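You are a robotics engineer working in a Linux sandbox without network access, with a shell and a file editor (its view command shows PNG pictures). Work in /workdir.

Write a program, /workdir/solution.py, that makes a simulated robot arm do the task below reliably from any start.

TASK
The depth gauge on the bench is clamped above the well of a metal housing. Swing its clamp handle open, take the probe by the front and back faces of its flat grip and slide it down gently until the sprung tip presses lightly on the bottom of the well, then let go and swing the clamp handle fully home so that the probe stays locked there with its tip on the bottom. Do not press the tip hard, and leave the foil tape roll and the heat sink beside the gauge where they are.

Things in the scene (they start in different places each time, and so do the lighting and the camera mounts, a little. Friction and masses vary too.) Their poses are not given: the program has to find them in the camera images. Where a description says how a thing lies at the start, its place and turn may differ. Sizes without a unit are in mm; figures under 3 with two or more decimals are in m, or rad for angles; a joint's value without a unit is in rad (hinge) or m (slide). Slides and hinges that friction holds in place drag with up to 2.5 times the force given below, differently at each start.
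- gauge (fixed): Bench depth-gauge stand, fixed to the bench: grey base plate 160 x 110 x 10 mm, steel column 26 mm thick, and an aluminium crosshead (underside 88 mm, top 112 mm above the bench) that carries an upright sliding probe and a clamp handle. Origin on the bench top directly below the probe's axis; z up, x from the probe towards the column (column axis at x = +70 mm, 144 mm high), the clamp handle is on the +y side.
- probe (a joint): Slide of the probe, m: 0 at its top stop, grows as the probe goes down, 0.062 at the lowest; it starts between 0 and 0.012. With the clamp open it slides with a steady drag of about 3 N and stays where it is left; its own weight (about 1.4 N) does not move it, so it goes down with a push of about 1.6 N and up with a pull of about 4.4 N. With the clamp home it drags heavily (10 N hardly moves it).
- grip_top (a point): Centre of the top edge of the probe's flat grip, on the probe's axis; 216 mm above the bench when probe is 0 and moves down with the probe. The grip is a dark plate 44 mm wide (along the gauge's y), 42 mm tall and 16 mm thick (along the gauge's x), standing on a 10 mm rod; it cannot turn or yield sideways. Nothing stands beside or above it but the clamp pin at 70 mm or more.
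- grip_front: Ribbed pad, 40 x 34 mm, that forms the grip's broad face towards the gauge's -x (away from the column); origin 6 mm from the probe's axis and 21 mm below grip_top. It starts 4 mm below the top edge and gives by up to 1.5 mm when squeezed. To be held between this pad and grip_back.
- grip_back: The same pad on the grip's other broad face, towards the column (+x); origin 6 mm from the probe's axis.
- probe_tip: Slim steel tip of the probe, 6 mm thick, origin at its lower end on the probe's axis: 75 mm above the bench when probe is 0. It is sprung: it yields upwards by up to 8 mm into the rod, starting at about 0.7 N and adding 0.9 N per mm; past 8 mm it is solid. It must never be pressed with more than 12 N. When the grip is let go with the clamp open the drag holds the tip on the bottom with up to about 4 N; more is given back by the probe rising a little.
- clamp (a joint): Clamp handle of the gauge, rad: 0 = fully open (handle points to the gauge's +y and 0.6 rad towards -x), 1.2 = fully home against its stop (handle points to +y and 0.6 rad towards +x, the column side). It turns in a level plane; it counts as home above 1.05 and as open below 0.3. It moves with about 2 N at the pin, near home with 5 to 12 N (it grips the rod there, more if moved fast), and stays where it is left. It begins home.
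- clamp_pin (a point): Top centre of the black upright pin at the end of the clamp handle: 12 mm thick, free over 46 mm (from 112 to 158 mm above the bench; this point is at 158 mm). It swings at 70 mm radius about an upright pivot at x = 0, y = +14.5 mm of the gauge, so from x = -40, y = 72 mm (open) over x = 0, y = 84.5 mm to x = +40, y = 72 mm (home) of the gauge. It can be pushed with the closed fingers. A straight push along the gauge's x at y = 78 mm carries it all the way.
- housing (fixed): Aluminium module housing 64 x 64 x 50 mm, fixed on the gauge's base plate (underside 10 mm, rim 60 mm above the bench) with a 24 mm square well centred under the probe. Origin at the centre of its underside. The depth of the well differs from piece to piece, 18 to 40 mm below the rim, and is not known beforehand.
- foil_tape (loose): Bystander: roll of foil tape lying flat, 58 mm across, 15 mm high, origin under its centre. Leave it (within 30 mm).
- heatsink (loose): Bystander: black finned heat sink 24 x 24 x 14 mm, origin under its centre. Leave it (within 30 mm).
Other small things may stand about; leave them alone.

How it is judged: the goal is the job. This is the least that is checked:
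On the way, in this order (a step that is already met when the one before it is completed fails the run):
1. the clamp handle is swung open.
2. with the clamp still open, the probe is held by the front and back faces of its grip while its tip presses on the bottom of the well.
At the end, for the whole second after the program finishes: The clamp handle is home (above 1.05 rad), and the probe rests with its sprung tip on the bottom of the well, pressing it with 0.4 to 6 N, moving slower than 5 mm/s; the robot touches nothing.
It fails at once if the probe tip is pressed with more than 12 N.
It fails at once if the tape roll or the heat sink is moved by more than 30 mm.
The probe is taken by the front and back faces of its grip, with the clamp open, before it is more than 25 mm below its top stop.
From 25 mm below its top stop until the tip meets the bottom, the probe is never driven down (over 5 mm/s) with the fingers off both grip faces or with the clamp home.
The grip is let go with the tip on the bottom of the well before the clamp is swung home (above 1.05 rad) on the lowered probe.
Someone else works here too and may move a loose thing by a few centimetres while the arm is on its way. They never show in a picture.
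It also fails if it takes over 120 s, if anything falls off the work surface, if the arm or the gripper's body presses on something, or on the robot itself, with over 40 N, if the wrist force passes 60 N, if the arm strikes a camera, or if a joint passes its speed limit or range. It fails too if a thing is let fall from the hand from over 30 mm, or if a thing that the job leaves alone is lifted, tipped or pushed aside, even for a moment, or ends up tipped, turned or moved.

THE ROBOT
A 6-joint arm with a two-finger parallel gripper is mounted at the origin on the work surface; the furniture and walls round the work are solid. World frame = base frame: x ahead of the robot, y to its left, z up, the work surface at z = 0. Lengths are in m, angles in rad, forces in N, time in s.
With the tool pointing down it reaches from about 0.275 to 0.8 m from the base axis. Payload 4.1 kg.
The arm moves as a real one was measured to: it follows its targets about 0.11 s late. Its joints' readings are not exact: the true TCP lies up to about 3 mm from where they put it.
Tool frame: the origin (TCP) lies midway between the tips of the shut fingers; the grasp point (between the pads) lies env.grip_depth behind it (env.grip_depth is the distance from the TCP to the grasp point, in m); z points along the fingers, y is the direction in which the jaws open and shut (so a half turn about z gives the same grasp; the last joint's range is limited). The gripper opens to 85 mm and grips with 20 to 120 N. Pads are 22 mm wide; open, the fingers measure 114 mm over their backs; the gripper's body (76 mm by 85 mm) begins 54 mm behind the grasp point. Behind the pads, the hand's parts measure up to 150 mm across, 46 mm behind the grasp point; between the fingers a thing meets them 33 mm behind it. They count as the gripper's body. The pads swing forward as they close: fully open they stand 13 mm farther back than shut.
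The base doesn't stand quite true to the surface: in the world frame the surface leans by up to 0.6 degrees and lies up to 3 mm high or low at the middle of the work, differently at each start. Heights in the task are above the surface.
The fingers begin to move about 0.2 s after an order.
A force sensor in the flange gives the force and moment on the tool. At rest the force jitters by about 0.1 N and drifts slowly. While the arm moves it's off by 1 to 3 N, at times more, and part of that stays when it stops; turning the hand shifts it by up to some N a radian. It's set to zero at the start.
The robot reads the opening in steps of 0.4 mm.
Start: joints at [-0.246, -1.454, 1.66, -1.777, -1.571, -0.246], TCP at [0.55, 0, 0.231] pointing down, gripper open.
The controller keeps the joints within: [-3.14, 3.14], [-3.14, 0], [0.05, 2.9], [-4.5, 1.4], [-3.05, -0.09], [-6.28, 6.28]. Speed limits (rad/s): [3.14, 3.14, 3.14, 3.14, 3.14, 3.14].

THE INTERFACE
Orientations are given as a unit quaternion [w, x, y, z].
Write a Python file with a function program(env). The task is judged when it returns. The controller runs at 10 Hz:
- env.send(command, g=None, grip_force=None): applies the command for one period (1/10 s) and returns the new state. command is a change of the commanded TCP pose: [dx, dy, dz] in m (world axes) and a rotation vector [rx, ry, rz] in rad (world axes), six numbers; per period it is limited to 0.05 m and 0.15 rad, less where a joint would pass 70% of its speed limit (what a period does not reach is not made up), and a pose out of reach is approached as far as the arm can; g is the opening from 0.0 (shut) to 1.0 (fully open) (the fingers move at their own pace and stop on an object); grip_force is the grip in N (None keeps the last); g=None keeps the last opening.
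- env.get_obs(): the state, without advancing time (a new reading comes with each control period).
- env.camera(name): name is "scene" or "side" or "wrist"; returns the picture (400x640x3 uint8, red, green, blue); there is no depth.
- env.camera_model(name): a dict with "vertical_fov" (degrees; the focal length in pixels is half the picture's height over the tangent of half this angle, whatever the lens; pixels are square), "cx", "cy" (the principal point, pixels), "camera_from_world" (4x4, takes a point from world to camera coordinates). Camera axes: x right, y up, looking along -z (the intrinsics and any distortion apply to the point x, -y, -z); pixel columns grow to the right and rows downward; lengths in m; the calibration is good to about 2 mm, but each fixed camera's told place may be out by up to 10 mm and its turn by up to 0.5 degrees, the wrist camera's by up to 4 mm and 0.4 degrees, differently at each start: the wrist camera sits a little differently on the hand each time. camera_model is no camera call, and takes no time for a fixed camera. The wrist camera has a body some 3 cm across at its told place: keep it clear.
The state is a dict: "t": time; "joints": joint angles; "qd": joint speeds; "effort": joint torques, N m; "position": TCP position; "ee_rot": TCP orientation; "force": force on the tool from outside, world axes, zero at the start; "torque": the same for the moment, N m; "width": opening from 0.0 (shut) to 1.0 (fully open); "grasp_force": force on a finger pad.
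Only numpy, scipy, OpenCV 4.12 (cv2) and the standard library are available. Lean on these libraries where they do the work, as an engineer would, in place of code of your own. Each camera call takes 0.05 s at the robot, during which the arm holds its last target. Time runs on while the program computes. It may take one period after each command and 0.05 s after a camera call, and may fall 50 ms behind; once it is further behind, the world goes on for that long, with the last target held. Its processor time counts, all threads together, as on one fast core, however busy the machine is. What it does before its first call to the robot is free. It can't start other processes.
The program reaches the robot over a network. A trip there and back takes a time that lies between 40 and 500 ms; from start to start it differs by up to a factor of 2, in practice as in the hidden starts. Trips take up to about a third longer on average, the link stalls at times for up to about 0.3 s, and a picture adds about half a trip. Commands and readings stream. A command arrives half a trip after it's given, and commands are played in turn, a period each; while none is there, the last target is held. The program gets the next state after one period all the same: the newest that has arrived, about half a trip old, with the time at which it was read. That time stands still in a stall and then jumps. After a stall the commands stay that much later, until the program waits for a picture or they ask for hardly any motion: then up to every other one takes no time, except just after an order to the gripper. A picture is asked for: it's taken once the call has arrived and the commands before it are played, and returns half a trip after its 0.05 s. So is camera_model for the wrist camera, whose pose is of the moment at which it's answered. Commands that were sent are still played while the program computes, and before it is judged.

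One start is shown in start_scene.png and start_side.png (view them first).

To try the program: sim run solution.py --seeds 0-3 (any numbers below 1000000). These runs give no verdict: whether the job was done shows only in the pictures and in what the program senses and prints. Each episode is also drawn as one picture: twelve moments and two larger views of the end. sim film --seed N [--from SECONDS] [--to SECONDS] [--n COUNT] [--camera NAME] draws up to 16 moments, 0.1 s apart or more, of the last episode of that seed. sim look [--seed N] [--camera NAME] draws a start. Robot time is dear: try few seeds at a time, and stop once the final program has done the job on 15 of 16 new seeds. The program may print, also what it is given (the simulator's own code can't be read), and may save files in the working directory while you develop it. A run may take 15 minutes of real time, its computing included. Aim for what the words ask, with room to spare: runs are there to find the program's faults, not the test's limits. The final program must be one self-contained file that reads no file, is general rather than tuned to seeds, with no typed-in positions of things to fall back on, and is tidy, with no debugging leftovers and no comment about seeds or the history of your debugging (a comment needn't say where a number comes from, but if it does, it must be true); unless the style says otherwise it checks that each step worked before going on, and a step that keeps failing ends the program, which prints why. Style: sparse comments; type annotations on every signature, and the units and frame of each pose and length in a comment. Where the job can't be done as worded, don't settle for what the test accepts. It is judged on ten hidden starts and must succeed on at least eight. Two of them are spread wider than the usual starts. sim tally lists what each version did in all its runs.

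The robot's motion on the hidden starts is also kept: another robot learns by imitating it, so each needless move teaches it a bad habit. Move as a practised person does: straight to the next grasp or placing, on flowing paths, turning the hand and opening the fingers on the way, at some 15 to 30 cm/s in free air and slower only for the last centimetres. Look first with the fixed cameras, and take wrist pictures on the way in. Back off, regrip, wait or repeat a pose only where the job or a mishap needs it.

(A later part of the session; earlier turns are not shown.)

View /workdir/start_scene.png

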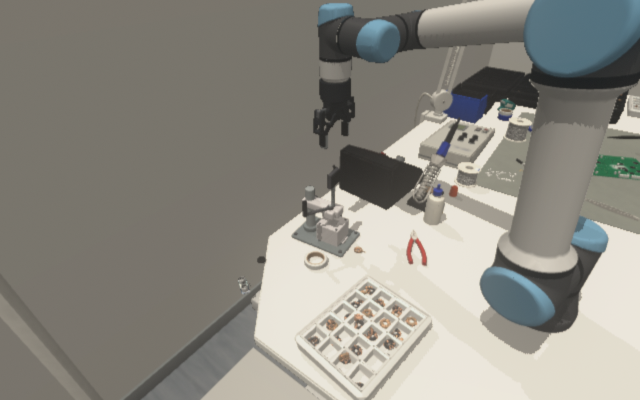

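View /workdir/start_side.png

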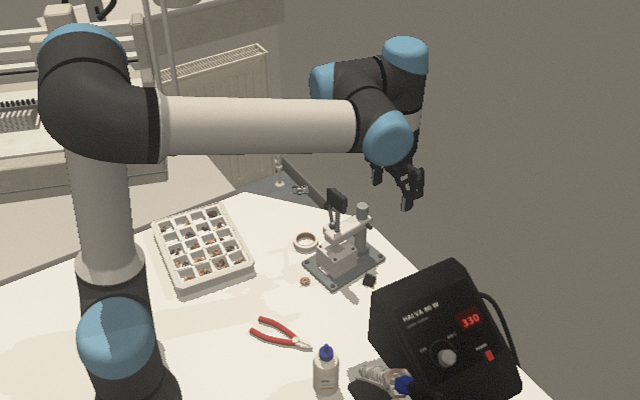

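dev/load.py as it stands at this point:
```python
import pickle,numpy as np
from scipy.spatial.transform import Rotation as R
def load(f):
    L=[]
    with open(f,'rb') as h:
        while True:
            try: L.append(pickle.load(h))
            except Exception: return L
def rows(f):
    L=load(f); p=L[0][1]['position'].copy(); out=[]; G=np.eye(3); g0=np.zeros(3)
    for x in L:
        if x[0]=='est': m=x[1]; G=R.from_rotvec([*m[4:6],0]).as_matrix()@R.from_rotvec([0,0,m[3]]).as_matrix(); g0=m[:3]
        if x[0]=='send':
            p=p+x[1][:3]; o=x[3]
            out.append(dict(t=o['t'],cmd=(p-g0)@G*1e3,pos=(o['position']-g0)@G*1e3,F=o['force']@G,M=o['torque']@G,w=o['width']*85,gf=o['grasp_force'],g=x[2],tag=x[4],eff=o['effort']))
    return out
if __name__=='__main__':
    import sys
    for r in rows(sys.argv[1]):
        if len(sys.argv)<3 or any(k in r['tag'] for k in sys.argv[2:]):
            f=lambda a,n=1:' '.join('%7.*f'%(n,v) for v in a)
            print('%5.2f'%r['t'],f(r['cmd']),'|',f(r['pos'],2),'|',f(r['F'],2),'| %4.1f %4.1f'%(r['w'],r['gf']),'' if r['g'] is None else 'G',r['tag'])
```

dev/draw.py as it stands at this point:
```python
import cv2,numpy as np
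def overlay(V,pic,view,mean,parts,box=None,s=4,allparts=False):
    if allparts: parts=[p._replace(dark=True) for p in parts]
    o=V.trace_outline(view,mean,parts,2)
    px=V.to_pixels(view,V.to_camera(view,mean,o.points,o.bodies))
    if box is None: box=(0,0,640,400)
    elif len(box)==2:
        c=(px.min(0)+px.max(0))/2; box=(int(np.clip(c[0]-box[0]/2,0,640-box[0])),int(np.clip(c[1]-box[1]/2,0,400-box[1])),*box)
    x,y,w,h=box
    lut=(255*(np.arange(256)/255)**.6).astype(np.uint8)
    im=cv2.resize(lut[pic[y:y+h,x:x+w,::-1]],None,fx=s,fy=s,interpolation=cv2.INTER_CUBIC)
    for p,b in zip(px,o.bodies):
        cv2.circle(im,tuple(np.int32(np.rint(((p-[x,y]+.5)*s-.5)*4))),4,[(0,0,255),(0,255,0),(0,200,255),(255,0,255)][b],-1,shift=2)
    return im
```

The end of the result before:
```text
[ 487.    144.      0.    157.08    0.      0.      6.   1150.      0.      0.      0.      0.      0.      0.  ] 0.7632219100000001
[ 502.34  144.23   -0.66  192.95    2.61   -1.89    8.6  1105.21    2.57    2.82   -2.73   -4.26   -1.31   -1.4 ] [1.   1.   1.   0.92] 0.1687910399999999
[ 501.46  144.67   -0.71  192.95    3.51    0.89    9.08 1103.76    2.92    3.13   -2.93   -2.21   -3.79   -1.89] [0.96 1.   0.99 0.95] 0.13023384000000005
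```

```bash
cd /workdir; sim run dev/try.py --seeds 0; python3 dev/load.py $(ls -t data/run_a* | head -1)
```

```text
seed 0: ran (28.28 s, 0.24 s of it while the program computed)
  peaks (forces smoothed over 0.04 s; joint_speed as a share of its limit): {'wrist_N': 35.02, 'joint_speed': 0.53}
  printed:
    data/run_a_105210797.pkl
    rough [487.  144.    0.  157.1] 0.5528373718261719
    fine [ 502.1  144.6   -0.5  189.6    2.6   -2.2    8.7 1103.5    2.6    2.8   -2.7   -4.4   -1.4   -1.3] [0.98 1.   0.99 0.92]
    open [501.2 145.5   0.2 187.8   5.    1.3   7.4 150.3   2.7   3.3  -2.9  -1.7  -2.9  -5.1] [0.82 0.82 1.   0.67] [19.35109268 -0.7336762  -0.61418875]
    Stopped: the hand met something hard on its way.
seed 0 drawn, picture: /workdir/pics/film_15_0.png
1 run
 0.79    40.6  -145.3   233.3 |   39.76 -152.09  231.31 |    0.13    0.10   -0.02 | 85.0  0.0  locate/follow
 0.89    42.4  -131.7   236.9 |   39.74 -152.04  231.32 |    0.08   -0.34    0.04 | 85.0  0.0  locate/follow
 0.99    45.0  -111.3   241.2 |   40.07 -149.30  232.08 |    0.28   -0.04   -0.47 | 85.0  0.0 G locate/follow
 1.07    47.7   -90.9   244.2 |   40.73 -144.36  233.51 |   -0.28   -0.87   -0.40 | 85.0  0.0  locate/follow
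 1.18    50.4   -70.5   245.9 |   42.62 -130.76  236.97 |    0.63   -1.56   -0.38 | 85.0  0.0  locate/follow
 1.28    53.0   -50.1   246.2 |   45.17 -112.05  240.81 |    0.17   -0.74    0.15 | 85.0  0.0  locate/follow
 1.39    55.7   -29.7   245.1 |   48.07  -90.20  244.01 |    1.41   -0.51   -0.47 | 71.8  0.0  locate/follow
 1.49    58.4    -9.3   242.8 |   50.75  -69.82  245.65 |    2.36   -1.29    0.08 | 57.5  0.0  locate/follow
 1.59    61.0    11.1   239.1 |   53.43  -49.43  245.91 |    2.12   -1.38    0.43 | 42.5  0.0  locate/follow
 1.69    63.7    31.5   234.1 |   56.06  -29.02  244.74 |    2.40   -3.01   -0.49 | 26.8  0.0  locate/follow
 1.79    66.4    51.9   227.7 |   58.74   -8.65  242.43 |    2.21   -2.72   -0.49 | 11.1  0.0  locate/follow
 1.89    68.1    65.5   222.7 |   61.41   11.72  238.69 |    3.99   -3.80    0.37 |  0.0  0.0  locate/follow
 2.00    69.0    72.3   220.0 |   64.30   33.85  233.15 |    2.96   -4.63    0.21 |  0.0  0.0  locate/follow
 2.08    69.0    72.3   220.0 |   66.21   49.59  228.23 |    2.92   -4.46   -0.10 |  0.0  0.0  locate/look_from_hand/wait
 2.19    69.0    72.3   220.0 |   67.98   64.15  223.07 |    2.68   -4.75   -0.36 |  0.0  0.0  locate/look_from_hand/wait
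 2.88    57.3    72.9   217.7 |   57.02   72.74  220.21 |    2.82   -5.84   -0.52 |  0.0  0.0  open_clamp/follow
 2.97    58.2    73.3   210.4 |   56.99   72.77  220.19 |    2.72   -5.69    0.01 |  0.0  0.0  open_clamp/follow
 3.08    59.6    74.0   198.3 |   57.19   72.86  219.02 |    3.20   -5.57   -0.01 |  0.0  0.0  open_clamp/follow
 3.17    61.5    74.9   181.3 |   57.66   73.05  215.50 |    2.58   -5.43    0.04 |  0.0  0.0  open_clamp/follow
 3.25    63.0    75.7   163.5 |   58.60   73.44  209.05 |    2.90   -5.62    1.18 |  0.0  0.0  open_clamp/follow
 3.37    63.0    75.8   150.4 |   60.34   74.27  194.15 |    2.56   -6.15    0.65 |  0.0  0.0  open_clamp/follow
 3.48    60.0    75.8   142.8 |   62.02   75.07  177.14 |    2.97   -5.13    0.30 |  0.0  0.0  open_clamp/follow
 3.58    54.9    75.8   140.1 |   62.85   75.61  161.35 |    2.98   -5.39   -0.30 |  0.0  0.0  open_clamp/follow
 3.66    52.1    76.5   140.0 |   62.19   75.71  151.21 |    2.95   -5.45   -0.71 |  0.0  0.0  open_clamp/follow
 3.76    49.9    77.6   140.0 |   59.18   75.78  143.67 |    3.37   -5.29   -0.25 |  0.0  0.0  open_clamp/follow
 3.87    47.6    78.6   140.0 |   54.81   75.99  140.57 |    2.98   -5.36   -0.36 |  0.0  0.0  open_clamp/follow
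 3.97    45.1    79.6   140.0 |   52.14   76.65  140.18 |    7.51   -5.55   -0.22 | -0.0  2.3  open_clamp/follow
 4.08    41.5    81.0   140.0 |   49.92   77.86  140.31 |    9.10   -3.20   -0.05 | -0.0  2.9  open_clamp/follow
 4.17    36.0    82.5   140.0 |   47.84   79.01  140.35 |    9.62   -1.85   -0.04 | -0.0  3.3  open_clamp/follow
 4.27    28.4    83.9   140.0 |   45.08   80.26  140.38 |   10.92   -0.14   -0.27 | -0.0  3.7  open_clamp/follow
 4.37    20.5    84.5   140.0 |   41.16   81.90  140.45 |   11.36    3.90   -0.46 | -0.0  4.1  open_clamp/follow
 4.47    12.6    84.2   140.0 |   35.21   83.33  140.40 |    9.92    0.91   -0.02 | -0.0  3.2  open_clamp/follow
 4.55     4.8    82.9   140.0 |   29.11   84.21  140.36 |    9.31    0.32    0.04 | -0.0  2.8  open_clamp/follow
 4.67    -2.9    80.8   140.0 |   19.98   84.72  140.36 |    7.82   -1.37   -0.34 | -0.0  2.3  open_clamp/follow
 4.76    -9.4    78.3   140.0 |   12.74   84.21  140.34 |    7.51   -1.70   -0.13 | -0.0  2.1  open_clamp/follow
 4.86   -11.6    77.2   140.0 |    4.89   82.96  140.29 |    7.18   -2.06   -0.16 | -0.0  2.0  open_clamp/follow
 4.97   -11.6    77.2   140.0 |   -2.75   80.84  140.26 |    6.92   -1.89    0.31 | -0.0  1.8  open_clamp/look_from_hand/wait
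 5.08   -11.6    77.2   140.0 |   -8.53   78.69  140.26 |    6.40   -2.67   -0.12 | -0.0  1.7  open_clamp/look_from_hand/wait
 5.70   -10.8    76.5   141.4 |  -11.04   76.81  139.41 |    6.14   -2.12    1.01 | -0.0  1.6  take_probe/follow
 5.81    -9.0    76.3   148.1 |  -11.08   76.80  139.36 |    6.49   -2.01    0.88 | -0.0  1.6 G take_probe/follow
 5.90    -6.1    75.2   159.3 |  -11.05   76.72  139.84 |    6.09   -4.48   -2.85 | -0.0  1.5  take_probe/follow
 6.00    -2.7    71.8   171.7 |  -10.47   76.49  142.94 |    3.48   -4.83   -0.49 | -0.0  0.0  take_probe/follow
 6.10    -0.8    66.5   178.6 |   -8.51   76.05  150.28 |    2.94   -4.54   -0.68 |  1.4  0.0  take_probe/follow
 6.20    -0.0    59.7   180.7 |   -5.52   74.39  161.07 |    2.84   -5.08   -0.29 | 15.7  0.0  take_probe/follow
 6.29     0.0    49.5   179.8 |   -2.76   71.12  170.89 |    2.38   -5.28    0.49 | 29.3  0.0  take_probe/follow
 6.40     0.0    35.4   179.1 |   -0.73   65.35  177.98 |    2.73   -4.96   -0.11 | 37.9  0.0  take_probe/follow
 6.50     0.0    21.0   178.7 |   -0.02   57.84  180.01 |    2.36   -4.59   -0.00 | 37.9  0.0  take_probe/follow
 6.59     0.0     9.3   178.6 |    0.08   48.09  179.78 |    2.68   -4.59   -0.40 | 37.9  0.0  take_probe/follow
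 6.70    -0.0     2.4   178.6 |    0.12   33.52  179.14 |    3.87   -4.89    0.25 | 37.9  0.0  take_probe/follow
 6.80     0.0    -0.0   178.6 |    0.11   20.01  178.81 |    2.53   -5.02   -0.25 | 37.9  0.0  take_probe/follow
 6.90     0.0    -0.0   178.6 |    0.10    9.37  178.65 |    2.47   -5.42    1.16 | 37.9  0.0 G take_probe/wait
 7.00     0.0    -0.0   178.6 |    0.05    2.99  178.59 |    2.77   -4.95   -0.24 | 37.9  0.0  take_probe/wait
 7.11     0.0    -0.0   178.6 |    0.03    0.48  178.61 |    2.62   -4.66   -0.10 | 37.9  0.0  take_probe/wait
 7.19     0.0    -0.0   178.6 |    0.03    0.07  178.58 |    3.03   -4.69    0.16 | 37.5  0.0  take_probe/wait
 7.29     0.0    -0.0   178.6 |    0.02    0.03  178.59 |    2.86   -4.34   -0.30 | 23.6  0.0  take_probe/wait
 7.40     0.0    -0.0   178.6 |   -0.52    0.03  178.47 |   -6.33   -5.27    4.29 | 12.1 28.0  take_probe/wait
 7.49     0.0    -0.0   178.6 |   -0.55    0.05  178.46 |   -6.10   -5.20    3.65 | 12.1 27.9  take_probe/wait
 7.60     0.0    -0.0   178.6 |   -0.54    0.03  178.48 |   -6.14   -5.30    3.71 | 12.1 27.9  take_probe/wait
 7.69     0.0    -0.0   178.6 |   -0.50   -0.01  178.53 |   -5.68   -5.10    3.59 | 12.1 27.9  take_probe/wait
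 7.80     0.0    -0.0   178.6 |   -0.55    0.03  178.48 |   -5.86   -5.15    3.61 | 12.1 27.9  take_probe/wait
 7.90     0.0    -0.0   178.6 |   -0.55    0.09  178.50 |   -6.16   -5.11    3.48 | 12.1 27.9  take_probe/wait
 8.00     0.0    -0.0   178.6 |   -0.51    0.02  178.50 |   -5.99   -5.07    3.64 | 12.1 27.9  take_probe/wait
 8.11     0.0    -0.0   176.7 |   -0.54    0.06  178.49 |   -5.85   -5.30    3.47 | 12.1 27.9  lower_probe/follow
 8.20     0.0    -0.0   174.3 |   -0.55    0.01  178.49 |   -5.90   -5.31    3.56 | 12.1 27.9  lower_probe/follow
 8.30    -0.0    -0.0   171.8 |   -0.50    0.02  178.04 |   -7.01   -5.24    5.61 | 12.1 28.1  lower_probe/follow
 8.39     0.0    -0.0   169.4 |   -0.52    0.05  176.48 |   -7.49   -5.44    6.01 | 12.1 28.1  lower_probe/follow
 8.50    -0.0    -0.0   166.9 |   -0.48    0.06  174.04 |   -6.68   -5.11    5.72 | 12.1 28.1  lower_probe/follow
 8.59    -0.0    -0.0   164.4 |   -0.48    0.03  171.79 |   -7.01   -5.21    5.52 | 12.1 28.1  lower_probe/follow
 8.70     0.0    -0.0   162.0 |   -0.50    0.05  169.11 |   -7.02   -5.26    5.92 | 12.1 28.1  lower_probe/follow
 8.80    -0.0    -0.0   160.0 |   -0.50    0.10  166.64 |   -6.68   -5.07    5.73 | 12.1 28.1  lower_probe/follow
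 8.90    -0.0     0.0   159.7 |   -0.51    0.07  164.15 |   -7.11   -5.06    5.60 | 12.1 28.1  lower_probe
 9.00    -0.0     0.0   159.4 |   -0.50    0.09  161.86 |   -7.09   -5.19    6.02 | 12.1 28.1  lower_probe
 9.08    -0.0    -0.0   159.1 |   -0.49    0.11  160.45 |   -7.11   -5.12    5.57 | 12.1 28.1  lower_probe
 9.20     0.0    -0.0   158.8 |   -0.51    0.08  159.69 |   -6.84   -5.09    5.61 | 12.1 28.1  lower_probe
 9.30    -0.0    -0.0   158.5 |   -0.51    0.08  159.35 |   -6.84   -5.07    5.83 | 12.1 28.1  lower_probe
 9.39     0.0    -0.0   158.2 |   -0.50    0.10  159.08 |   -6.93   -4.68    5.79 | 12.1 28.1  lower_probe
 9.45     0.0    -0.0   157.9 |   -0.48    0.08  158.93 |   -6.81   -4.91    5.62 | 12.1 28.1  lower_probe
 9.61     0.0    -0.0   157.6 |   -0.50    0.10  158.43 |   -6.66   -5.15    5.74 | 12.1 28.1  lower_probe
 9.70     0.0    -0.0   157.3 |   -0.51    0.10  158.23 |   -6.90   -5.21    5.79 | 12.1 28.1  lower_probe
 9.80     0.0    -0.0   157.0 |   -0.49    0.08  157.95 |   -6.76   -5.01    5.59 | 12.1 28.1  lower_probe
 9.90     0.0    -0.0   156.7 |   -0.51    0.09  157.63 |   -6.88   -4.96    5.75 | 12.1 28.1  lower_probe
10.01     0.0    -0.0   156.4 |   -0.49    0.08  157.32 |   -6.94   -5.23    5.86 | 12.1 28.1  lower_probe
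10.09     0.0    -0.0   156.1 |   -0.50    0.07  157.07 |   -6.90   -5.03    6.04 | 12.1 28.1  lower_probe
10.20     0.0    -0.0   155.8 |   -0.49    0.10  156.76 |   -6.79   -5.08    5.83 | 12.1 28.1  lower_probe
10.30     0.0    -0.0   155.5 |   -0.51    0.09  156.43 |   -6.65   -5.25    5.97 | 12.1 28.1  lower_probe
10.40     0.0    -0.0   155.2 |   -0.49    0.07  156.13 |   -6.74   -4.90    5.85 | 12.1 28.1  lower_probe
10.50     0.0    -0.0   154.9 |   -0.48    0.09  155.86 |   -6.57   -4.76    5.97 | 12.1 28.1  lower_probe
10.59     0.0    -0.0   154.6 |   -0.53    0.09  155.53 |   -6.44   -4.77    5.94 | 12.1 28.1  lower_probe
10.69     0.0    -0.0   154.3 |   -0.50    0.08  155.27 |   -6.55   -4.81    6.04 | 12.1 28.1  lower_probe
10.80     0.0    -0.0   154.0 |   -0.51    0.11  154.94 |   -6.76   -4.84    5.78 | 12.1 28.1  lower_probe
10.90     0.0    -0.0   153.7 |   -0.49    0.13  154.64 |   -6.52   -4.67    6.10 | 12.1 28.1  lower_probe
10.98     0.0    -0.0   153.4 |   -0.51    0.12  154.39 |   -6.40   -4.79    5.77 | 12.1 28.1  lower_probe
11.10     0.0    -0.0   153.1 |   -0.50    0.12  154.03 |   -6.72   -5.10    5.68 | 12.1 28.1  lower_probe
11.20     0.0    -0.0   152.8 |   -0.51    0.09  153.74 |   -6.70   -4.75    5.52 | 12.1 28.1  lower_probe
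11.29     0.0    -0.0   152.5 |   -0.51    0.09  153.47 |   -7.05   -4.88    5.35 | 12.1 28.1  lower_probe
11.41     0.0    -0.0   152.2 |   -0.49    0.11  153.13 |   -6.82   -5.05    5.46 | 12.1 28.1  lower_probe
11.49     0.0    -0.0   151.9 |   -0.52    0.10  152.84 |   -6.96   -4.72    5.46 | 12.1 28.1  lower_probe
11.59     0.0    -0.0   151.6 |   -0.52    0.11  152.56 |   -6.77   -4.58    5.82 | 12.1 28.1  lower_probe
11.70     0.0    -0.0   151.3 |   -0.50    0.11  152.24 |   -6.77   -4.82    5.38 | 12.1 28.1  lower_probe
11.80     0.0    -0.0   151.0 |   -0.50    0.11  151.93 |   -6.56   -4.70    6.55 | 12.1 28.2  lower_probe
11.90     0.0    -0.0   150.7 |   -0.49    0.11  151.71 |   -6.86   -4.88    6.55 | 12.1 28.2  lower_probe
11.99     0.0    -0.0   150.4 |   -0.48    0.09  151.43 |   -6.93   -4.69    6.97 | 12.1 28.2  lower_probe
12.10     0.0    -0.0   150.1 |   -0.51    0.10  151.10 |   -7.33   -4.94    6.98 | 12.1 28.3  lower_probe
12.20     0.0    -0.0   149.8 |   -0.45    0.09  150.83 |   -7.21   -4.78    7.52 | 12.1 28.3  lower_probe
12.30     0.0    -0.0   149.5 |   -0.44    0.08  150.58 |   -7.71   -4.44    7.50 | 12.1 28.3  lower_probe
12.40     0.0    -0.0   149.2 |   -0.49    0.11  150.25 |   -7.92   -4.45    8.13 | 12.1 28.3  lower_probe
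12.50     0.0    -0.0   148.9 |   -0.45    0.10  149.99 |   -7.55   -4.60    8.48 | 12.1 28.4  lower_probe
12.60     0.0    -0.0   148.6 |   -0.48    0.11  149.70 |   -7.47   -4.61    8.67 | 12.1 28.4  lower_probe
12.69     0.0    -0.0   148.3 |   -0.48    0.14  149.42 |   -8.04   -4.58    8.74 | 12.1 28.4  lower_probe
12.80     0.0    -0.0   148.0 |   -0.46    0.08  149.10 |   -7.91   -4.27    9.19 | 12.1 28.4  lower_probe
12.90     0.0    -0.0   148.0 |   -0.47    0.10  148.81 |   -8.00   -4.39    9.48 | 12.1 28.5  lower_probe/wait
13.00     0.0    -0.0   148.0 |   -0.43    0.07  148.58 |   -8.12   -4.77    9.57 | 12.1 28.5  lower_probe/wait
13.09     0.0    -0.0   148.0 |   -0.46    0.12  148.31 |   -8.21   -4.51    9.82 | 12.1 28.5  lower_probe/wait
13.20     0.0    -0.0   148.0 |   -0.45    0.11  148.25 |   -8.16   -4.58   10.09 | 12.1 28.5  lower_probe/wait
13.30     0.0    -0.0   148.0 |   -0.46    0.11  148.23 |   -8.39   -4.84    9.62 | 12.1 28.5  lower_probe/wait
13.40     0.0    -0.0   148.0 |   -0.42    0.09  148.28 |   -8.41   -4.66    9.99 | 12.1 28.5  lower_probe/wait
13.51     0.0    -0.0   148.0 |   -0.45    0.10  148.21 |   -8.28   -4.70    9.98 | 12.1 28.5  lower_probe/wait
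13.60     0.0    -0.0   148.0 |   -0.45    0.11  148.23 |   -8.50   -4.74   10.03 | 12.1 28.5  lower_probe/wait
13.69     0.0    -0.0   148.0 |   -0.46    0.11  148.21 |   -8.11   -4.49   10.21 | 12.1 28.5  lower_probe/wait
13.81     0.0    -0.0   148.0 |   -0.44    0.10  148.24 |   -8.58   -4.58    9.95 | 12.1 28.5  lower_probe/wait
13.90     0.0    -0.0   148.0 |   -0.45    0.07  148.22 |   -8.39   -4.72   10.06 | 12.1 28.5  lower_probe/wait
14.00     0.0    -0.0   148.0 |   -0.44    0.11  148.24 |   -8.19   -4.65    9.93 | 12.1 28.5  lower_probe/wait
14.10     0.0    -0.0   148.0 |   -0.44    0.13  148.26 |   -8.46   -4.58   10.20 | 12.1 28.5 G lower_probe/wait
14.19     0.0    -0.0   148.0 |   -0.43    0.09  148.23 |   -8.37   -4.82   10.02 | 12.1 28.5  lower_probe/wait
14.30     0.0    -0.0   148.0 |   -0.46    0.12  148.23 |   -8.20   -4.58    9.99 | 12.1 28.5  lower_probe/wait
14.40     0.0    -0.0   148.0 |   -0.44    0.10  148.24 |   -8.19   -4.71    9.79 | 12.1 28.5  lower_probe/wait
14.50     0.0    -0.0   148.0 |   -0.01    0.03  148.14 |    3.03   -5.06    0.49 | 24.3  0.0  lower_probe/wait
14.59     0.0    -0.0   148.0 |    0.02    0.02  148.04 |    2.91   -5.10    0.18 | 37.2  0.0  lower_probe/wait
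14.69     0.0    -0.0   148.0 |    0.01    0.03  148.03 |    2.81   -5.26    0.31 | 37.9  0.0  lower_probe/wait
14.80     0.0    -0.0   148.0 |    0.03   -0.00  148.03 |    2.76   -5.41    0.19 | 37.9  0.0  lower_probe/wait
14.90     0.0    -0.0   148.0 |    0.01    0.03  148.02 |    2.68   -5.35    0.35 | 37.9  0.0  lower_probe/wait
14.99     0.0    -0.0   148.0 |    0.01    0.03  148.04 |    3.17   -5.28    0.32 | 37.9  0.0  lower_probe/wait
15.10     0.0    -0.0   148.0 |    0.03    0.02  148.04 |    3.11   -5.18    0.32 | 37.9  0.0  lower_probe/wait
15.19     0.0    -0.0   148.0 |    0.01    0.02  147.97 |    2.96   -5.07    0.25 | 37.9  0.0  lower_probe/wait
15.30     0.0     1.8   150.1 |    0.02    0.01  148.03 |    2.97   -5.34    0.22 | 37.9  0.0  close_clamp/follow
15.39     0.0     6.6   155.4 |    0.02    0.01  148.01 |    2.78   -5.29    0.27 | 37.9  0.0  close_clamp/follow
15.50     0.0    15.8   163.7 |   -0.02    0.25  148.33 |    2.88   -5.78    0.03 | 37.9  0.0  close_clamp/follow
15.61     0.0    28.0   170.6 |   -0.03    2.34  150.68 |    3.18   -5.83   -0.46 | 37.9  0.0  close_clamp/follow
15.70    -0.2    38.5   172.0 |   -0.03    6.76  155.19 |    2.98   -5.78   -0.34 | 37.9  0.0 G close_clamp/follow
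15.80    -4.2    47.5   172.6 |    0.15   15.22  162.54 |    3.01   -5.62   -0.32 | 37.9  0.0  close_clamp/follow
15.89   -14.4    56.6   173.9 |    0.21   25.36  168.55 |    3.31   -5.46    0.16 | 37.9  0.0  close_clamp/follow
16.00   -27.5    63.7   175.7 |   -0.58   36.84  171.57 |    3.28   -5.46    0.59 | 37.9  0.0  close_clamp/follow
16.10   -41.1    69.5   176.6 |   -4.77   46.32  172.47 |    4.25   -5.64   -0.16 | 26.1  0.0  close_clamp/follow
16.21   -51.9    74.1   174.3 |  -14.72   55.86  173.94 |    3.40   -5.71   -0.50 | 10.0  0.0  close_clamp/follow
16.30   -57.8    76.6   168.9 |  -26.02   62.58  175.37 |    3.46   -5.98   -0.39 |  0.0  0.0  close_clamp/follow
16.40   -59.9    77.5   160.1 |  -38.88   68.61  176.08 |    2.16   -5.62    0.38 |  0.0  0.0  close_clamp/follow
16.48   -58.7    77.5   148.4 |  -48.07   72.65  174.68 |    2.89   -5.10    0.05 |  0.0  0.0  close_clamp/follow
16.59   -54.9    77.5   141.7 |  -55.72   75.88  169.65 |    2.21   -5.15    0.35 |  0.0  0.0  close_clamp/follow
16.70   -50.0    77.5   140.0 |  -58.72   77.24  160.74 |    2.24   -4.58    0.55 |  0.0  0.0  close_clamp/follow
16.78   -45.0    79.7   140.0 |  -58.53   77.55  152.10 |    2.26   -5.26   -0.29 |  0.0  0.0  close_clamp/follow
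16.89   -37.4    82.2   140.0 |  -55.47   77.56  143.88 |    3.10   -5.79   -0.35 |  0.0  0.0  close_clamp/follow
17.00   -29.6    83.8   140.0 |  -50.58   77.85  140.74 |    2.52   -5.74    0.00 |  0.0  0.0  close_clamp/follow
17.11   -21.7    84.5   140.0 |  -44.99   80.18  140.22 |   -4.97    0.61    7.26 | -0.0  3.7  close_clamp/follow
17.20   -13.7    84.3   140.0 |  -38.64   82.34  140.07 |   -3.97    0.05    3.02 | -0.0  3.3  close_clamp/follow
17.30    -5.8    83.2   140.0 |  -31.02   84.00  139.96 |   -3.62    0.26    1.27 | -0.0  2.8  close_clamp/follow
17.40     0.6    81.5   140.0 |  -23.13   84.75  139.91 |   -2.88   -0.65    0.28 | -0.0  2.5  close_clamp/follow
17.49     4.9    80.1   140.0 |  -15.84   84.58  139.82 |   -1.70   -1.31   -0.50 | -0.0  2.2  close_clamp/follow
17.60     7.8    79.0   140.0 |   -7.45   83.59  139.85 |   -1.45   -1.29   -0.91 | -0.0  2.0  close_clamp/follow
17.71    10.0    78.0   140.0 |   -0.47   82.01  139.85 |   -1.45   -1.58   -0.03 | -0.0  1.8  close_clamp/follow
17.80    12.3    76.9   140.0 |    3.68   80.72  139.81 |   -0.72   -1.61    0.36 | -0.0  1.8  close_clamp/follow
17.90    14.5    75.7   140.0 |    6.89   79.56  139.84 |   -0.65   -1.62    0.02 | -0.0  1.8  close_clamp/follow
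18.00    15.9    74.9   140.0 |    9.40   78.48  139.84 |   -0.80   -1.64    0.42 | -0.0  1.7  close_clamp/follow
18.09    15.9    74.9   140.0 |   11.50   77.43  139.89 |   -1.11   -2.00    0.43 | -0.0  1.7  close_clamp/wait
18.20    15.9    74.9   140.0 |   13.77   76.25  139.84 |   -1.04   -2.29   -0.46 | -0.0  1.7  close_clamp/wait
18.30    15.9    74.9   140.0 |   15.17   75.48  139.85 |   -0.13   -2.57    0.14 | -0.0  1.7  close_clamp/wait
18.40    15.9    74.9   140.0 |   15.52   75.32  139.84 |   -0.51   -2.46   -0.01 | -0.0  1.6  close_clamp/wait
18.50    15.9    74.9   140.0 |   15.57   75.23  139.83 |   -0.83   -2.67    0.14 | -0.0  1.6  close_clamp/wait
18.60    16.0    74.8   140.0 |   15.60   75.25  139.88 |   -0.94   -2.44    0.32 | -0.0  1.6  close_clamp
18.68    16.1    74.8   140.0 |   15.59   75.23  139.87 |   -0.80   -2.39    0.13 | -0.0  1.6  close_clamp
18.79    16.2    74.7   140.0 |   15.62   75.24  139.88 |   -0.64   -2.60   -0.01 | -0.0  1.6  close_clamp
18.90    16.4    74.6   140.0 |   15.69   75.21  139.86 |   -0.61   -2.54   -0.15 | -0.0  1.6  close_clamp
18.99    16.5    74.5   140.0 |   15.81   75.15  139.88 |   -0.66   -2.64   -0.10 | -0.0  1.6  close_clamp
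19.09    16.6    74.5   140.0 |   15.94   75.04  139.85 |   -0.59   -2.65   -0.13 | -0.0  1.6  close_clamp
19.19    16.7    74.4   140.0 |   16.04   75.02  139.85 |   -0.55   -2.17   -0.05 | -0.0  1.6  close_clamp
19.30    16.8    74.3   140.0 |   16.17   74.93  139.85 |   -0.70   -2.11   -0.02 | -0.0  1.6  close_clamp
19.41    17.0    74.2   140.0 |   16.30   74.86  139.85 |   -0.75   -2.37   -0.05 | -0.0  1.6  close_clamp
19.50    17.1    74.2   140.0 |   16.39   74.78  139.81 |   -0.68   -2.24   -0.04 | -0.0  1.6  close_clamp
19.60    17.2    74.1   140.0 |   16.54   74.70  139.83 |   -0.28   -2.08    0.03 | -0.0  1.6  close_clamp
19.70    17.3    74.0   140.0 |   16.65   74.65  139.85 |   -0.31   -2.03   -0.27 | -0.0  1.6  close_clamp
19.80    17.4    74.0   140.0 |   16.77   74.57  139.86 |   -0.29   -1.66    0.12 | -0.0  1.6  close_clamp
19.90    17.6    73.9   140.0 |   16.89   74.52  139.86 |   -0.62   -1.80    0.01 | -0.0  1.6  close_clamp
20.00    17.7    73.8   140.0 |   17.02   74.39  139.86 |   -0.45   -2.07    0.17 | -0.0  1.6  close_clamp
20.08    17.8    73.7   140.0 |   17.11   74.35  139.84 |   -0.65   -1.89    0.09 | -0.0  1.6  close_clamp
20.20    17.9    73.7   140.0 |   17.23   74.27  139.82 |   -0.32   -2.09    0.28 | -0.0  1.6  close_clamp
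20.30    18.0    73.6   140.0 |   17.36   74.19  139.86 |   -0.51   -1.91    0.32 | -0.0  1.6  close_clamp
20.40    18.2    73.5   140.0 |   17.49   74.12  139.86 |   -0.63   -1.96    0.06 | -0.0  1.6  close_clamp
20.51    18.3    73.4   140.0 |   17.61   74.05  139.84 |   -0.16   -1.88   -0.08 | -0.0  1.6  close_clamp
20.60    18.4    73.4   140.0 |   17.71   73.95  139.83 |   -0.20   -2.29    0.13 | -0.0  1.6  close_clamp
20.70    18.5    73.3   140.0 |   17.86   73.88  139.88 |   -0.22   -1.98   -0.12 | -0.0  1.6  close_clamp
20.79    18.6    73.2   140.0 |   17.97   73.84  139.89 |   -0.25   -2.16   -0.06 | -0.0  1.6  close_clamp
20.90    18.7    73.1   140.0 |   18.10   73.72  139.86 |   -0.27   -1.98   -0.04 | -0.0  1.6  close_clamp
20.99    18.9    73.1   140.0 |   18.18   73.68  139.85 |   -0.38   -1.84    0.01 | -0.0  1.6  close_clamp
21.10    19.0    73.0   140.0 |   18.30   73.57  139.86 |   -0.56   -1.96    0.20 | -0.0  1.6  close_clamp
21.20    19.1    72.9   140.0 |   18.40   73.50  139.81 |   -0.49   -1.87    0.20 | -0.0  1.6  close_clamp
21.28    19.2    72.8   140.0 |   18.51   73.44  139.82 |   -0.47   -1.64    0.23 | -0.0  1.6  close_clamp
21.40    19.3    72.7   140.0 |   18.66   73.36  139.85 |   -0.31   -1.66    0.27 | -0.0  1.6  close_clamp
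21.49    19.4    72.7   140.0 |   18.78   73.30  139.88 |   -0.52   -1.60    0.10 | -0.0  1.6  close_clamp
21.61    19.6    72.6   140.0 |   18.92   73.22  139.88 |   -0.46   -1.58   -0.17 | -0.0  1.6  close_clamp
21.70    19.7    72.5   140.0 |   19.03   73.12  139.87 |   -0.67   -1.99   -0.16 | -0.0  1.6  close_clamp
21.80    19.8    72.4   140.0 |   19.16   73.06  139.88 |   -0.25   -1.82   -0.03 | -0.0  1.6  close_clamp
21.90    19.9    72.4   140.0 |   19.27   72.95  139.87 |   -0.41   -1.66    0.03 | -0.0  1.6  close_clamp
21.99    20.0    72.3   140.0 |   19.33   72.91  139.84 |   -0.29   -1.81    0.09 | -0.0  1.6  close_clamp
22.10    20.1    72.2   140.0 |   19.48   72.84  139.85 |   -0.49   -1.62    0.29 | -0.0  1.6  close_clamp
22.20    20.3    72.1   140.0 |   19.63   72.72  139.87 |   -0.30   -1.61    0.03 | -0.0  1.6  close_clamp
22.29    20.4    72.0   140.0 |   19.67   72.65  139.85 |   -0.97   -1.65   -0.01 | -0.0  1.8  close_clamp
22.38    20.5    72.0   140.0 |   19.72   72.63  139.81 |   -1.59   -1.16    0.44 | -0.0  2.2  close_clamp
22.50    20.6    71.9   140.0 |   19.83   72.61  139.80 |   -2.42   -0.49    0.72 | -0.0  2.6  close_clamp
22.60    20.7    71.8   140.0 |   19.85   72.57  139.80 |   -3.36    0.02    1.09 | -0.0  3.0  close_clamp
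22.70    20.8    71.7   140.0 |   19.91   72.57  139.78 |   -4.13    0.38    1.18 | -0.0  3.4  close_clamp
22.80    20.9    71.6   140.0 |   19.99   72.53  139.76 |   -4.83    0.84    1.60 | -0.0  3.8  close_clamp
22.90    21.1    71.6   140.0 |   20.03   72.54  139.73 |   -5.67    1.15    1.97 | -0.0  4.3  close_clamp
22.99    21.2    71.5   140.0 |   20.09   72.49  139.75 |   -6.38    1.68    2.31 | -0.0  4.6  close_clamp
23.10    21.3    71.4   140.0 |   20.15   72.48  139.76 |   -7.31    2.09    2.63 | -0.0  5.1  close_clamp
23.19    21.4    71.3   140.0 |   20.23   72.43  139.74 |   -8.13    2.24    3.12 | -0.0  5.4  close_clamp
23.29    21.5    71.2   140.0 |   20.25   72.46  139.69 |   -8.77    2.97    3.29 | -0.0  5.8  close_clamp
23.40    21.6    71.1   140.0 |   20.30   72.43  139.70 |   -9.72    3.30    3.71 | -0.0  6.3  close_clamp
23.50    21.7    71.1   140.0 |   20.37   72.36  139.68 |  -10.44    3.76    3.92 | -0.0  6.7  close_clamp
23.59    21.9    71.0   140.0 |   20.38   72.35  139.66 |  -11.07    4.00    4.38 | -0.0  7.1  close_clamp
23.70    22.0    70.9   140.0 |   20.48   72.30  139.66 |  -12.25    4.45    4.89 | -0.0  7.5  close_clamp
23.80    22.1    70.8   140.0 |   20.52   72.29  139.63 |  -13.03    4.94    5.01 | -0.0  7.9  close_clamp
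23.90    22.2    70.7   140.0 |   20.57   72.27  139.58 |  -13.79    5.52    5.22 | -0.0  8.3  close_clamp
24.00    22.3    70.6   140.0 |   20.65   72.24  139.62 |  -14.94    5.82    5.39 | -0.0  8.8  close_clamp
24.06    22.4    70.6   140.0 |   20.65   72.25  139.60 |  -15.18    6.03    5.46 | -0.0  9.0  close_clamp
24.06    22.5    70.5   140.0 |   20.65   72.25  139.60 |  -15.18    6.03    5.46 | -0.0  9.0  close_clamp
24.30    22.6    70.4   140.0 |   20.76   72.18  139.57 |  -16.74    6.85    6.34 | -0.0  9.9  close_clamp
24.40    22.8    70.3   140.0 |   20.79   72.19  139.53 |  -16.98    6.92    6.30 | -0.0 10.0  close_clamp
24.49    22.9    70.2   140.0 |   20.87   72.15  139.57 |  -17.71    7.63    6.75 | -0.0 10.4  close_clamp
24.61    23.0    70.1   140.0 |   20.96   72.11  139.53 |  -19.30    8.89    7.64 | -0.0 11.3  close_clamp
24.70    23.1    70.1   140.0 |   21.02   72.05  139.53 |  -20.65    9.34    7.66 | -0.0 11.7  close_clamp
24.80    23.2    70.0   140.0 |   21.07   72.06  139.50 |  -21.27   10.19    8.28 | -0.0 12.2  close_clamp
24.90    23.3    69.9   140.0 |   21.09   72.03  139.46 |  -22.25   10.17    8.61 | -0.0 12.6  close_clamp
25.00    23.4    69.8   140.0 |   21.16   72.00  139.46 |  -23.28   10.77    8.92 | -0.0 13.0  close_clamp
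25.10    23.5    69.7   140.0 |   21.22   71.97  139.46 |  -24.12   10.96    9.24 | -0.0 13.4  close_clamp
25.21    23.5    69.7   140.0 |   21.26   71.98  139.43 |  -24.81   11.83    9.84 | -0.0 13.9  close_clamp/wait
25.30    23.5    69.7   140.0 |   21.28   71.94  139.41 |  -25.56   12.03    9.91 | -0.0 14.3  close_clamp/wait
25.40    23.5    69.7   140.0 |   21.33   71.97  139.43 |  -26.09   12.13   10.07 | -0.0 14.5  close_clamp/wait
25.50    23.5    69.7   140.0 |   21.35   71.91  139.41 |  -26.17   12.59   10.02 | -0.0 14.6  close_clamp/wait
25.60    23.5    69.7   140.0 |   21.36   71.91  139.45 |  -26.27   12.20   10.15 | -0.0 14.6  close_clamp/wait
25.70    21.8    69.7   141.4 |   21.34   71.91  139.38 |  -26.22   12.28   10.28 | -0.0 14.6  close_clamp/follow
25.80    18.8    69.7   147.4 |   21.34   71.92  139.42 |  -26.40   12.32   10.06 | -0.0 14.6  close_clamp/follow
25.90    16.3    69.7   158.4 |   20.94   71.85  139.78 |  -19.62   11.79    4.42 | -0.0 11.3  close_clamp/follow
25.99    14.6    69.7   174.0 |   19.82   71.05  141.65 |   -3.05   -2.35   -5.25 | -0.0  2.7  close_clamp/follow
26.09    13.8    69.7   189.7 |   18.53   69.88  148.71 |    2.85   -5.84   -0.72 | -0.0  0.0  close_clamp/follow
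26.21    14.1    69.7   187.8 |   16.03   69.73  162.23 |    2.64   -5.58   -1.50 |  0.0  0.0  close_clamp/follow/follow
26.29    15.1    69.7   181.8 |   14.92   69.69  174.72 |    2.73   -5.01   -0.84 |  0.0  0.0  close_clamp/follow/follow
26.40    16.7    69.7   172.0 |   14.53   69.74  186.79 |    2.73   -5.54    1.20 |  0.0  0.0  close_clamp/follow/follow
26.49    18.9    69.7   159.2 |   14.64   69.73  186.49 |    2.75   -5.13    0.83 |  0.0  0.0  close_clamp/follow/follow
26.61    20.5    69.7   149.3 |   15.77   69.76  179.21 |    2.79   -5.17    0.88 |  0.0  0.0  close_clamp/follow/follow
26.69    21.5    69.7   143.4 |   17.16   69.74  170.92 |    2.81   -4.60    0.63 |  0.0  0.0  close_clamp/follow/follow
26.79    21.8    69.7   141.4 |   18.93   69.72  159.32 |    2.29   -4.99   -0.21 |  0.0  0.0  close_clamp/follow/follow
```

```bash
cd /workdir; cat > dev/show.py <<'E'
import sys; sys.path.insert(0,'dev')
import importlib; V=importlib.import_module('try')
import numpy as np,cv2
from load import load
from draw import overlay
L=load(sys.argv[1]); ims=[]
for i,x in enumerate(L):
    if x[0]=='pic' and x[1]=='wrist':
        nx=lambda k:next((y for y in L[i:] if y[0]==k),None)
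        v=V.make_view(x[2],nx('model')[2],nx('obs')[1])
        if nx('est'): ims.append(overlay(V,x[2],v,nx('est')[1],V.GAUGE_PARTS+V.SHUT_HAND_PARTS,(0,0,640,340),3))
cv2.imwrite('m.png',np.vstack(ims))
E
python3 dev/show.py data/run_a_105210797.pkl
```

View /workdir/m.png

View /workdir/pics/film_15_0.png

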